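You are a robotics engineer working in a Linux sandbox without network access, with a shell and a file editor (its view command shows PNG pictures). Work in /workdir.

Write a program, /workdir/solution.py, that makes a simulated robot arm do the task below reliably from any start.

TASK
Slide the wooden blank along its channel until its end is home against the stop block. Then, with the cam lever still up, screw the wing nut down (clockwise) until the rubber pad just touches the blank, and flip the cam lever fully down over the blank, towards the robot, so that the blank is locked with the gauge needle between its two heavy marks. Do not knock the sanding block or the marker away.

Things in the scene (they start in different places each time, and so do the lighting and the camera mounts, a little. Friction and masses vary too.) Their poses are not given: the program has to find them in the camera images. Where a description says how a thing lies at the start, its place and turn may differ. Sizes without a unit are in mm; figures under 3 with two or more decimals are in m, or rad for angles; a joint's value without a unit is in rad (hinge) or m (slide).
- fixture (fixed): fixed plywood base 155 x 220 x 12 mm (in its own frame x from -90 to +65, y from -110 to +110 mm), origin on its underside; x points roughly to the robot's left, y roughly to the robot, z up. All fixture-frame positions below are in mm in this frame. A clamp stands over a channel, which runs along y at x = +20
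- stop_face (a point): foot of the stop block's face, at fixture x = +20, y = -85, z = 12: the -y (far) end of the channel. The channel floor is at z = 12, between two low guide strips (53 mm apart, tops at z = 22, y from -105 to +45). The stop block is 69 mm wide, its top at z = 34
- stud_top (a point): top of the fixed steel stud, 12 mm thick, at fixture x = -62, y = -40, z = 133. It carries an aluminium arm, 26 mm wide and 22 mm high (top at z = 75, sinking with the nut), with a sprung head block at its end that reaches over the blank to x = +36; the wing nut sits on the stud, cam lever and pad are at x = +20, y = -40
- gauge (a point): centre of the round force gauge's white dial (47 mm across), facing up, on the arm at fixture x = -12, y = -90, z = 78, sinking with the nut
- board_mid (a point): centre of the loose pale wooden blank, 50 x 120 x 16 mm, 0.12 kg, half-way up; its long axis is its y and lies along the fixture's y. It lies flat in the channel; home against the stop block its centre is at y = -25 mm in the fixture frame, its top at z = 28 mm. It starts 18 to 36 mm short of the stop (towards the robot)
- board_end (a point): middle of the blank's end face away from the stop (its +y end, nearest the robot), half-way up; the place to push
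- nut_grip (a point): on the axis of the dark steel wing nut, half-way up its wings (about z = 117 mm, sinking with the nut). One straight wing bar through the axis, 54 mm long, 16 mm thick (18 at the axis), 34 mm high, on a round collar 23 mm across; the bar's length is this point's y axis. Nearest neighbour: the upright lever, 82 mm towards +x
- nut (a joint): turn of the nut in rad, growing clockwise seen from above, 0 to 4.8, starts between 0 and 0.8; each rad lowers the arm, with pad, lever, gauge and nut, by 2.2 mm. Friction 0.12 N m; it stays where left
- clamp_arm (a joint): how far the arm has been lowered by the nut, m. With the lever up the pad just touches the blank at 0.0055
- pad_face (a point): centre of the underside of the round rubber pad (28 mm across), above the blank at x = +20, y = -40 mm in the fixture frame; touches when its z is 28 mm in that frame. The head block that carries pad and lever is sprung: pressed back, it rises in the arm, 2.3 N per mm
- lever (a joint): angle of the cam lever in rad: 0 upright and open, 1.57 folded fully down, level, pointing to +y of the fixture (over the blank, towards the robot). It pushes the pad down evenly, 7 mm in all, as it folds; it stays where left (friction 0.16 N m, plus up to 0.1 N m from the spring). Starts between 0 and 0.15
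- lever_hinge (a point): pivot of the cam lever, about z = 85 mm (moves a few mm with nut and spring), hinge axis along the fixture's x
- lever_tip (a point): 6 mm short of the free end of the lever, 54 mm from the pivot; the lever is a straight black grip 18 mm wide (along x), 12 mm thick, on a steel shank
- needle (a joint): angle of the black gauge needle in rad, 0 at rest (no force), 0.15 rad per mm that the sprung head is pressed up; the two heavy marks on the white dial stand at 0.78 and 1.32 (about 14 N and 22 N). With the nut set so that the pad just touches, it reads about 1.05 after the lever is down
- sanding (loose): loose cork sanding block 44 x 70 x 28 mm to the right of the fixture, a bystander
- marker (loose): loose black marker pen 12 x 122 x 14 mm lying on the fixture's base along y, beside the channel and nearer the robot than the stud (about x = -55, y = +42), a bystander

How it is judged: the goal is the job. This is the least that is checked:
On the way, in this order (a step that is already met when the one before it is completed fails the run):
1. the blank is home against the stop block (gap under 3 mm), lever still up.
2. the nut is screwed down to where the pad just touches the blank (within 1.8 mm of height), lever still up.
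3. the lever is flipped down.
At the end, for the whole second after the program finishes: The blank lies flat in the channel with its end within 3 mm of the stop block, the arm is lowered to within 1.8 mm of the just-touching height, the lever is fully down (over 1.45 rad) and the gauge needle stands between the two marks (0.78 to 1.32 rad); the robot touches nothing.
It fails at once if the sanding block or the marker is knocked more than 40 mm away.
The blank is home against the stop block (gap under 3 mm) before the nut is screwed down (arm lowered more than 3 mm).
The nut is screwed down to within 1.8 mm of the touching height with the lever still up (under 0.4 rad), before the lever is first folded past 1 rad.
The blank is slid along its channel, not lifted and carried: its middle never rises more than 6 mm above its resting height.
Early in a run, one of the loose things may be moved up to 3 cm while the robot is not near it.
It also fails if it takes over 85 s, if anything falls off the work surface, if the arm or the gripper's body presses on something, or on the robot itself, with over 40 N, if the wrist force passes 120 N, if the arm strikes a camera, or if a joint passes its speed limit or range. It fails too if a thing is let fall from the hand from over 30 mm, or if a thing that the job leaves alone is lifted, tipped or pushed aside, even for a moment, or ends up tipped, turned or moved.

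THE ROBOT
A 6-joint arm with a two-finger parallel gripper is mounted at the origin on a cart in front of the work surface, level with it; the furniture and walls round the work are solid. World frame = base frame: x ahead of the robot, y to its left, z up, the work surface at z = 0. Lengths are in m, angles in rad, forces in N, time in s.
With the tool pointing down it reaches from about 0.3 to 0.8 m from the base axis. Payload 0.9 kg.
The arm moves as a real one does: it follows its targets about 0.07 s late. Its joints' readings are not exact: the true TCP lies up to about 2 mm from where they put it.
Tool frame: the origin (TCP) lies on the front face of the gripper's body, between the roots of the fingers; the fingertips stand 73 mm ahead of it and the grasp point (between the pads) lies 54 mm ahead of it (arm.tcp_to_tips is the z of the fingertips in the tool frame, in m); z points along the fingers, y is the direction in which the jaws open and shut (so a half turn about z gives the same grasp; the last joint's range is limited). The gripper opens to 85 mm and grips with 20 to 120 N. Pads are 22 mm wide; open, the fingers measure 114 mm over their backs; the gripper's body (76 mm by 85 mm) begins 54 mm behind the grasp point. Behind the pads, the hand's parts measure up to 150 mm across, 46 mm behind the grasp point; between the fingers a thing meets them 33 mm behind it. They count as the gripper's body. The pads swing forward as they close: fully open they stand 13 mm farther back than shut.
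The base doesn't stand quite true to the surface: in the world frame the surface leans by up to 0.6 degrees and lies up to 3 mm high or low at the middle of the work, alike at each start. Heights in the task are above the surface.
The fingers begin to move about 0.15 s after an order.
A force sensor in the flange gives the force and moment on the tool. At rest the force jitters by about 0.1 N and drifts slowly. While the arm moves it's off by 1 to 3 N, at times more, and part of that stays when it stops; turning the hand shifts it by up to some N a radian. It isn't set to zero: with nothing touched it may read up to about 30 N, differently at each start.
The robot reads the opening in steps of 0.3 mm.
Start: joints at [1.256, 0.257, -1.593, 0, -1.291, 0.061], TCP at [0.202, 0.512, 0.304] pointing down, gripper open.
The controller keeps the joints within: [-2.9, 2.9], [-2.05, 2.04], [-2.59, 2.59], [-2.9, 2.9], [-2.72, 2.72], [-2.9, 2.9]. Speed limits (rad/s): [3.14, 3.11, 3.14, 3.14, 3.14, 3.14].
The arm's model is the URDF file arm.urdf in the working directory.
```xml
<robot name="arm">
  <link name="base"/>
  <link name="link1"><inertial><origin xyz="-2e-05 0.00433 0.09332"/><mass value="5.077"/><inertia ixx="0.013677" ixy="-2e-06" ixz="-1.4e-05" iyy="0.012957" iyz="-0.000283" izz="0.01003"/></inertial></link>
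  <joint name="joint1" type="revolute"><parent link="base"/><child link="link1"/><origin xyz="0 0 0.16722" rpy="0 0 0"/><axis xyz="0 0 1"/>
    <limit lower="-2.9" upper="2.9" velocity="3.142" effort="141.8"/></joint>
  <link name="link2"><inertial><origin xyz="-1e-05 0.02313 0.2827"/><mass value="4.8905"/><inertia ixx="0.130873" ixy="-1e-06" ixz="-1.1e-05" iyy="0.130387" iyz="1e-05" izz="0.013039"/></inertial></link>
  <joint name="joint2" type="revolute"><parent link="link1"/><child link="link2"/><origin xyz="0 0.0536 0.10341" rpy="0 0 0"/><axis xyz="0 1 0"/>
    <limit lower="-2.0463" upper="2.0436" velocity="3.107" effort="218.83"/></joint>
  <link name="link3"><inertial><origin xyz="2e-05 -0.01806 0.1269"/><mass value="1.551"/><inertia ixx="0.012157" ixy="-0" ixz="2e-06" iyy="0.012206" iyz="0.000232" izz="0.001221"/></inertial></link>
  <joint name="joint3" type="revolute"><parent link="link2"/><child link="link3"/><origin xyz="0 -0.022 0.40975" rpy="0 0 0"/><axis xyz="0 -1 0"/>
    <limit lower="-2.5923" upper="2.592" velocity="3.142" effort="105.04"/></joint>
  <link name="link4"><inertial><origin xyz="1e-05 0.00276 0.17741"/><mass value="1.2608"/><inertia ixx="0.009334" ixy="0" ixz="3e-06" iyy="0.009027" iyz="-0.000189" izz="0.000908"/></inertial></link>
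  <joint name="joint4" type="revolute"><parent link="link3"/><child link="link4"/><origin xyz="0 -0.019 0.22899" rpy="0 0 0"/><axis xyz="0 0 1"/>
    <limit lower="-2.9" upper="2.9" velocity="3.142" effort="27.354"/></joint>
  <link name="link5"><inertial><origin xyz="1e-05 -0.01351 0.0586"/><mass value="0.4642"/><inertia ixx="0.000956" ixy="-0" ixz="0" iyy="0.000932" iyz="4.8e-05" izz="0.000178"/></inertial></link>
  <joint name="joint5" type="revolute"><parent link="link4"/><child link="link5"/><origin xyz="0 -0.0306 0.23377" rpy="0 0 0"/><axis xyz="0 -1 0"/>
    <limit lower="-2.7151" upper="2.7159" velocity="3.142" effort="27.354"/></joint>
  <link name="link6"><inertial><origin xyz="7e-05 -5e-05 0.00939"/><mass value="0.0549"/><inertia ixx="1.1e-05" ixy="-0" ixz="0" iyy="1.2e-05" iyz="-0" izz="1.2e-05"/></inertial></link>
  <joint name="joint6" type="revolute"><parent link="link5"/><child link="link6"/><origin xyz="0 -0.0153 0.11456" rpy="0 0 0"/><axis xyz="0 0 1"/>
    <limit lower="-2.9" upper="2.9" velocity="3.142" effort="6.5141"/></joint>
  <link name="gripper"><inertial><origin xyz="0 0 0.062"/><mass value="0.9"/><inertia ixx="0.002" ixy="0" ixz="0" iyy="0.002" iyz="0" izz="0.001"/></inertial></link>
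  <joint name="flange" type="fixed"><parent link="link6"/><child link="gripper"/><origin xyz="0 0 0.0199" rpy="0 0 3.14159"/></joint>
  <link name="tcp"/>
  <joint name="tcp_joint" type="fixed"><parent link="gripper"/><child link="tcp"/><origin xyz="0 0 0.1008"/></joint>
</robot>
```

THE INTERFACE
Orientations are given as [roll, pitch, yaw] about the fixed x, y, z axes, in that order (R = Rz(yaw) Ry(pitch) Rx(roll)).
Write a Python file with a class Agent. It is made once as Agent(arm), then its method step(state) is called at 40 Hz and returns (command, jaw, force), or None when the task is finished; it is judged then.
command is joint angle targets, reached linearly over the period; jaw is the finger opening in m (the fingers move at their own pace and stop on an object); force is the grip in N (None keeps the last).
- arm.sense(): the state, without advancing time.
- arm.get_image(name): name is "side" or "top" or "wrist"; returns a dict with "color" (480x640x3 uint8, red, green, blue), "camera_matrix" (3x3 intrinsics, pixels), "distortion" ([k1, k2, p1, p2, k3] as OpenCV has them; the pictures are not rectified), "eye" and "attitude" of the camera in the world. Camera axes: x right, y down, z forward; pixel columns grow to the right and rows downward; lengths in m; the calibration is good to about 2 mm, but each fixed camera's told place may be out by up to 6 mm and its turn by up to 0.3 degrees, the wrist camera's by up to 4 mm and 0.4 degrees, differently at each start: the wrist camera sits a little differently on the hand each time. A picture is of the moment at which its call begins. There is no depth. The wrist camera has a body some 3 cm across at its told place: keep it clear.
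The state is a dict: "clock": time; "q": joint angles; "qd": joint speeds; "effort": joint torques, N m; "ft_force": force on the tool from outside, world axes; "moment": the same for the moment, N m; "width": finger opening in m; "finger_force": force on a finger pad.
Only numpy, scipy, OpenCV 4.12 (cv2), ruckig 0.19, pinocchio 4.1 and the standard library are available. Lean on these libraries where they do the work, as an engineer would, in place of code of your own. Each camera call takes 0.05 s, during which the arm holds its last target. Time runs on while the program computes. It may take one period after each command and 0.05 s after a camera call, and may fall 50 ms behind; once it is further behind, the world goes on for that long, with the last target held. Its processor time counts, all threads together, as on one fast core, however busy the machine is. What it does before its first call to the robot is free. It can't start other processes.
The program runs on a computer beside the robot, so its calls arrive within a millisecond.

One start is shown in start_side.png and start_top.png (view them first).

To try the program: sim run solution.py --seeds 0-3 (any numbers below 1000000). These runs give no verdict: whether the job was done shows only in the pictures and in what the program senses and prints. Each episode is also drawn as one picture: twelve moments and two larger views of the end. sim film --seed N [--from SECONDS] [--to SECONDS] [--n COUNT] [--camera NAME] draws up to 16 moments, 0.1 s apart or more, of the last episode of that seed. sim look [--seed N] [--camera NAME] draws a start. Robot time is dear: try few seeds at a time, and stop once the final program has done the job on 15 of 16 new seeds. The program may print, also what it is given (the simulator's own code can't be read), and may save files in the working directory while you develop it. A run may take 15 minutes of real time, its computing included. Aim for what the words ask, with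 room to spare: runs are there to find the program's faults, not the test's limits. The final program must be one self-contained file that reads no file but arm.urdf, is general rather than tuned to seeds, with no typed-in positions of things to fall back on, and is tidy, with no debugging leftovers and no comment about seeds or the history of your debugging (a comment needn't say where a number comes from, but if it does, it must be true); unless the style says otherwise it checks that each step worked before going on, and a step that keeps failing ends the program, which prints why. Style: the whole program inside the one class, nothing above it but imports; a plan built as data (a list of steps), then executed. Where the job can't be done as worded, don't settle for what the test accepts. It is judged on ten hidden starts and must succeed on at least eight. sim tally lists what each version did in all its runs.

View /workdir/start_side.png

View /workdir/start_top.png

```bash
cd /workdir; ls -la; sim --help; cat arm.urdf | head -50; nproc; python3 -c "import cv2,scipy;print(cv2.__version__,scipy.__version__)"
```

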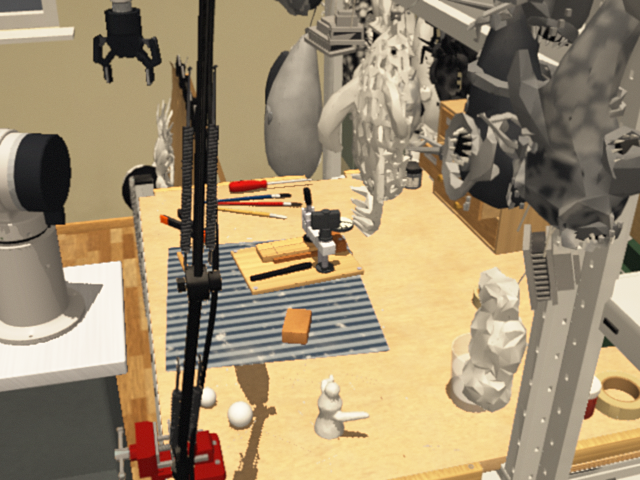

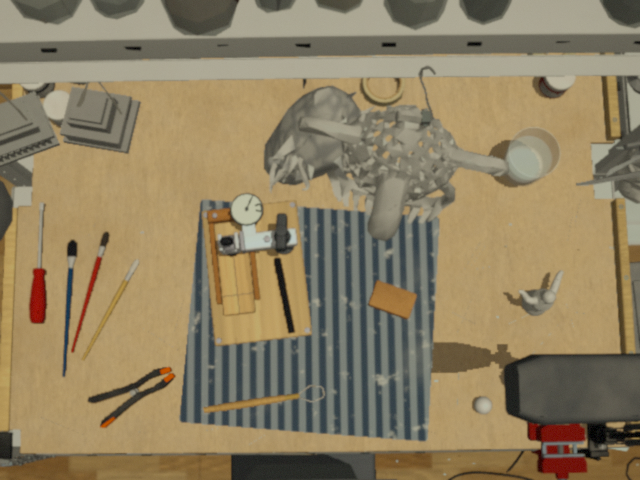

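```text
total 892
drwxr-xr-x  3 agent agent   4096 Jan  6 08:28 .
drwxr-xr-x 23 root  root    4096 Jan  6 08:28 ..
-rw-r--r--  1 agent agent   3042 Jan  1  1970 arm.urdf
drwxr-xr-x  2 agent agent   4096 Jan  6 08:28 pics
-rw-r--r--  1 agent agent 479307 Jan  1  1970 start_side.png
-rw-r--r--  1 agent agent 413569 Jan  1  1970 start_top.png
usage: sim [-h] {run,look,film,tally} ...

positional arguments:
  {run,look,film,tally}

options:
  -h, --help            show this help message and exit
<robot name="arm">
  <link name="base"/>
  <link name="link1"><inertial><origin xyz="-2e-05 0.00433 0.09332"/><mass value="5.077"/><inertia ixx="0.013677" ixy="-2e-06" ixz="-1.4e-05" iyy="0.012957" iyz="-0.000283" izz="0.01003"/></inertial></link>
  <joint name="joint1" type="revolute"><parent link="base"/><child link="link1"/><origin xyz="0 0 0.16722" rpy="0 0 0"/><axis xyz="0 0 1"/>
    <limit lower="-2.9" upper="2.9" velocity="3.142" effort="141.8"/></joint>
  <link name="link2"><inertial><origin xyz="-1e-05 0.02313 0.2827"/><mass value="4.8905"/><inertia ixx="0.130873" ixy="-1e-06" ixz="-1.1e-05" iyy="0.130387" iyz="1e-05" izz="0.013039"/></inertial></link>
  <joint name="joint2" type="revolute"><parent link="link1"/><child link="link2"/><origin xyz="0 0.0536 0.10341" rpy="0 0 0"/><axis xyz="0 1 0"/>
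    <limit lower="-2.0463" upper="2.0436" velocity="3.107" effort="218.83"/></joint>
  <link name="link3"><inertial><origin xyz="2e-05 -0.01806 0.1269"/><mass value="1.551"/><inertia ixx="0.012157" ixy="-0" ixz="2e-06" iyy="0.012206" iyz="0.000232" izz="0.001221"/></inertial></link>
  <joint name="joint3" type="revolute"><parent link="link2"/><child link="link3"/><origin xyz="0 -0.022 0.40975" rpy="0 0 0"/><axis xyz="0 -1 0"/>
    <limit lower="-2.5923" upper="2.592" velocity="3.142" effort="105.04"/></joint>
  <link name="link4"><inertial><origin xyz="1e-05 0.00276 0.17741"/><mass value="1.2608"/><inertia ixx="0.009334" ixy="0" ixz="3e-06" iyy="0.009027" iyz="-0.000189" izz="0.000908"/></inertial></link>
  <joint name="joint4" type="revolute"><parent link="link3"/><child link="link4"/><origin xyz="0 -0.019 0.22899" rpy="0 0 0"/><axis xyz="0 0 1"/>
    <limit lower="-2.9" upper="2.9" velocity="3.142" effort="27.354"/></joint>
  <link name="link5"><inertial><origin xyz="1e-05 -0.01351 0.0586"/><mass value="0.4642"/><inertia ixx="0.000956" ixy="-0" ixz="0" iyy="0.000932" iyz="4.8e-05" izz="0.000178"/></inertial></link>
  <joint name="joint5" type="revolute"><parent link="link4"/><child link="link5"/><origin xyz="0 -0.0306 0.23377" rpy="0 0 0"/><axis xyz="0 -1 0"/>
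    <limit lower="-2.7151" upper="2.7159" velocity="3.142" effort="27.354"/></joint>
  <link name="link6"><inertial><origin xyz="7e-05 -5e-05 0.00939"/><mass value="0.0549"/><inertia ixx="1.1e-05" ixy="-0" ixz="0" iyy="1.2e-05" iyz="-0" izz="1.2e-05"/></inertial></link>
  <joint name="joint6" type="revolute"><parent link="link5"/><child link="link6"/><origin xyz="0 -0.0153 0.11456" rpy="0 0 0"/><axis xyz="0 0 1"/>
    <limit lower="-2.9" upper="2.9" velocity="3.142" effort="6.5141"/></joint>
  <link name="gripper"><inertial><origin xyz="0 0 0.062"/><mass value="0.9"/><inertia ixx="0.002" ixy="0" ixz="0" iyy="0.002" iyz="0" izz="0.001"/></inertial></link>
  <joint name="flange" type="fixed"><parent link="link6"/><child link="gripper"/><origin xyz="0 0 0.0199" rpy="0 0 3.14159"/></joint>
  <link name="tcp"/>
  <joint name="tcp_joint" type="fixed"><parent link="gripper"/><child link="tcp"/><origin xyz="0 0 0.1008"/></joint>
</robot>4
4.12.0 1.16.1
```

```bash
cd /workdir; for c in run look film tally; do sim $c --help; done; ls pics; for s in 1 2 3; do sim look --seed $s --camera top; done; sim look --seed 1 --camera wrist
```

```text
usage: sim run [-h] [--seeds SEEDS] [--film] program

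positional arguments:
  program

options:
  -h, --help     show this help message and exit
  --seeds SEEDS
  --film
usage: sim look [-h] [--seed SEED] [--camera CAMERA]

options:
  -h, --help       show this help message and exit
  --seed SEED
  --camera CAMERA
usage: sim film [-h] [--seed SEED] [--from START] [--to STOP] [--n N]
                [--camera CAMERA]

options:
  -h, --help       show this help message and exit
  --seed SEED
  --from START
  --to STOP
  --n N
  --camera CAMERA
usage: sim tally [-h] [program]

positional arguments:
  program

options:
  -h, --help  show this help message and exit
picture: /workdir/pics/look_1.png
picture: /workdir/pics/look_2.png
picture: /workdir/pics/look_3.png
picture: /workdir/pics/look_4.png
```

```bash
cd /workdir; python3 -c "
import cv2,numpy as np
I=[cv2.imread(f'pics/look_{i}.png') for i in (1,2,3,4)]
print([i.shape for i in I])
cv2.imwrite('m.png',np.vstack([np.hstack(I[:2]),np.hstack(I[2:])]))"
```

View /workdir/m.png

```text
[(480, 640, 3), (480, 640, 3), (480, 640, 3), (480, 640, 3)]
```

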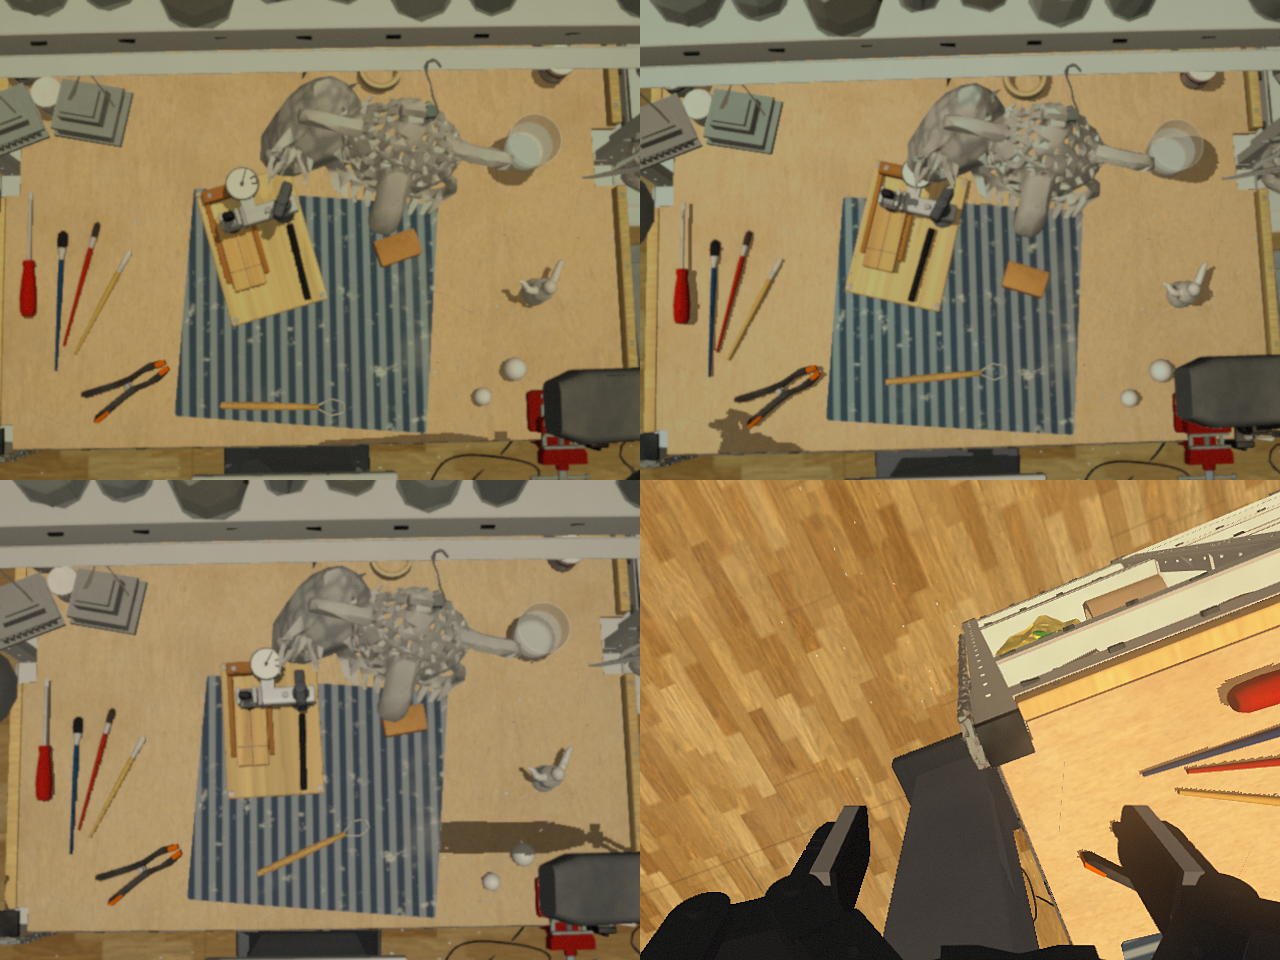

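```bash
cd /workdir; mkdir -p d; cat > p0.py <<'E'
import numpy as np, pickle, time
class Agent:
    def __init__(s,arm):
        s.arm=arm
    def step(s,st):
        d={n:s.arm.get_image(n) for n in ('top','side','wrist')}
        for n in d: print(n,{k:v for k,v in d[n].items() if k!='color'})
        print(st, s.arm.tcp_to_tips, dir(s.arm))
        d['st']=st
        pickle.dump(d,open('d/s_%d.pkl'%(time.time()*1000%1e9),'wb'))
        return None
E
sim run p0.py --seeds 0-1; ls d pics
```

```text
seed 0: ran (1.45 s)
  peaks (forces smoothed over 0.04 s; joint_speed as a share of its limit): {'wrist_N': 0.09, 'joint_speed': 0.0}
  printed:
    top {'camera_matrix': array([[891.50161544,   0.        , 306.14115231],
           [  0.        , 891.50161544, 240.92831974],
           [  0.        ,   0.        ,   1.        ]]), 'distortion': array([-0.06469208,  0.        ,  0.        ,  0.        ,  0.        ]), 'eye': array([ 0.33002083, -0.00302651,  1.40768291]), 'attitude': array([-2.99040847e+00,  1.55036069e-03, -1.56817561e+00])}
    side {'camera_matrix': array([[743.02816856,   0.        , 318.32850772],
           [  0.        , 743.02816856, 236.50098347],
           [  0.        ,   0.        ,   1.        ]]), 'distortion': array([-0.05898462,  0.        ,  0.        ,  0.        ,  0.        ]), 'eye': array([ 0.19400323, -1.12913079,  0.73934969]), 'attitude': array([-2.07318946,  0.02646561, -0.29346444])}
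    wrist {'camera_matrix': array([[429.32070779,   0.        , 320.15382938],
           [  0.        , 429.32070779, 240.81498849],
           [  0.        ,   0.        ,   1.        ]]), 'distortion': array([0.02006116, 0.        , 0.        , 0.        , 0.        ]), 'eye': array([0.21825054, 0.58923154, 0.37237616]), 'attitude': array([ 2.83091924e+00,  2.01902310e-04, -3.75588152e-01])}
    {'clock': 0.0, 'q': array([ 1.25558707e+00,  2.57649029e-01, -1.59392259e+00,  7.59110414e-05,
           -1.29109891e+00,  6.05587855e-02]), 'qd': array([ 3.86658446e-04, -1.73005137e-04, -5.61250207e-04, -5.27863586e-04,
           -1.04711272e-03,  9.45747193e-05]), 'effort': array([-1.09760906e-01, -2.06277420e+01,  1.67303871e+01, -5.85312894e-01,
           -8.73853804e-03,  1.47211769e-03]), 'ft_force': array([  5.65078812,  10.52601941, -17.60972507]), 'moment': array([ 0.25560297, -0.32908634, -0.11356483]), 'finger_force': 0.0, 'width': 0.085504} 0.0726 ['IKError', '__class__', '__delattr__', '__dict__', '__dir__', '__doc__', '__eq__', '__format__', '__ge__', '__getattribute__', '__getstate__', '__gt__', '__hash__', '__init__', '__init_subclass__', '__le__', '__lt__', '__module__', '__ne__', '__new__', '__reduce__', '__reduce_ex__', '__repr__', '__setattr__', '__sizeof__', '__str__', '__subclasshook__', '__weakref__', 'get_image', 'sense', 'tcp_to_tips']
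seed 1: ran (1.45 s)
  peaks (forces smoothed over 0.04 s; joint_speed as a share of its limit): {'wrist_N': 0.09, 'joint_speed': 0.0}
  printed:
    top {'camera_matrix': array([[891.50161544,   0.        , 306.14115231],
           [  0.        , 891.50161544, 240.92831974],
           [  0.        ,   0.        ,   1.        ]]), 'distortion': array([-0.06469208,  0.        ,  0.        ,  0.        ,  0.        ]), 'eye': array([ 0.32977533, -0.01370051,  1.40316093]), 'attitude': array([-3.01496681e+00, -5.42120353e-04, -1.58994372e+00])}
    side {'camera_matrix': array([[743.02816856,   0.        , 318.32850772],
           [  0.        , 743.02816856, 236.50098347],
           [  0.        ,   0.        ,   1.        ]]), 'distortion': array([-0.05898462,  0.        ,  0.        ,  0.        ,  0.        ]), 'eye': array([ 0.21169738, -1.12422457,  0.76248535]), 'attitude': array([-2.1067246,  0.015157 , -0.2773592])}
    wrist {'camera_matrix': array([[429.32070779,   0.        , 320.15382938],
           [  0.        , 429.32070779, 240.81498849],
           [  0.        ,   0.        ,   1.        ]]), 'distortion': array([0.02006116, 0.        , 0.        , 0.        , 0.        ]), 'eye': array([0.21824736, 0.58923298, 0.37237319]), 'attitude': array([ 2.83091924e+00,  2.01902310e-04, -3.75588152e-01])}
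    {'clock': 0.0, 'q': array([ 1.25560627e+00,  2.57666622e-01, -1.59394936e+00,  5.68028570e-05,
           -1.29109349e+00,  6.06095617e-02]), 'qd': array([-0.00013205,  0.00019265, -0.00045062, -0.0002469 ,  0.00039629,
            0.00074906]), 'effort': array([-1.08971991e-01, -2.06325125e+01,  1.67321877e+01, -5.84772623e-01,
           -4.71840543e-03,  3.40474240e-03]), 'ft_force': array([  1.475003  , -10.27346598,  -4.54734624]), 'moment': array([-0.10168307,  0.04667233, -0.12188047]), 'finger_force': 0.0, 'width': 0.085504} 0.0726 ['IKError', '__class__', '__delattr__', '__dict__', '__dir__', '__doc__', '__eq__', '__format__', '__ge__', '__getattribute__', '__getstate__', '__gt__', '__hash__', '__init__', '__init_subclass__', '__le__', '__lt__', '__module__', '__ne__', '__new__', '__reduce__', '__reduce_ex__', '__repr__', '__setattr__', '__sizeof__', '__str__', '__subclasshook__', '__weakref__', 'get_image', 'sense', 'tcp_to_tips']
2 run
d:
s_224294608.pkl
s_224295961.pkl

pics:
look_1.png
look_2.png
look_3.png
look_4.png
```

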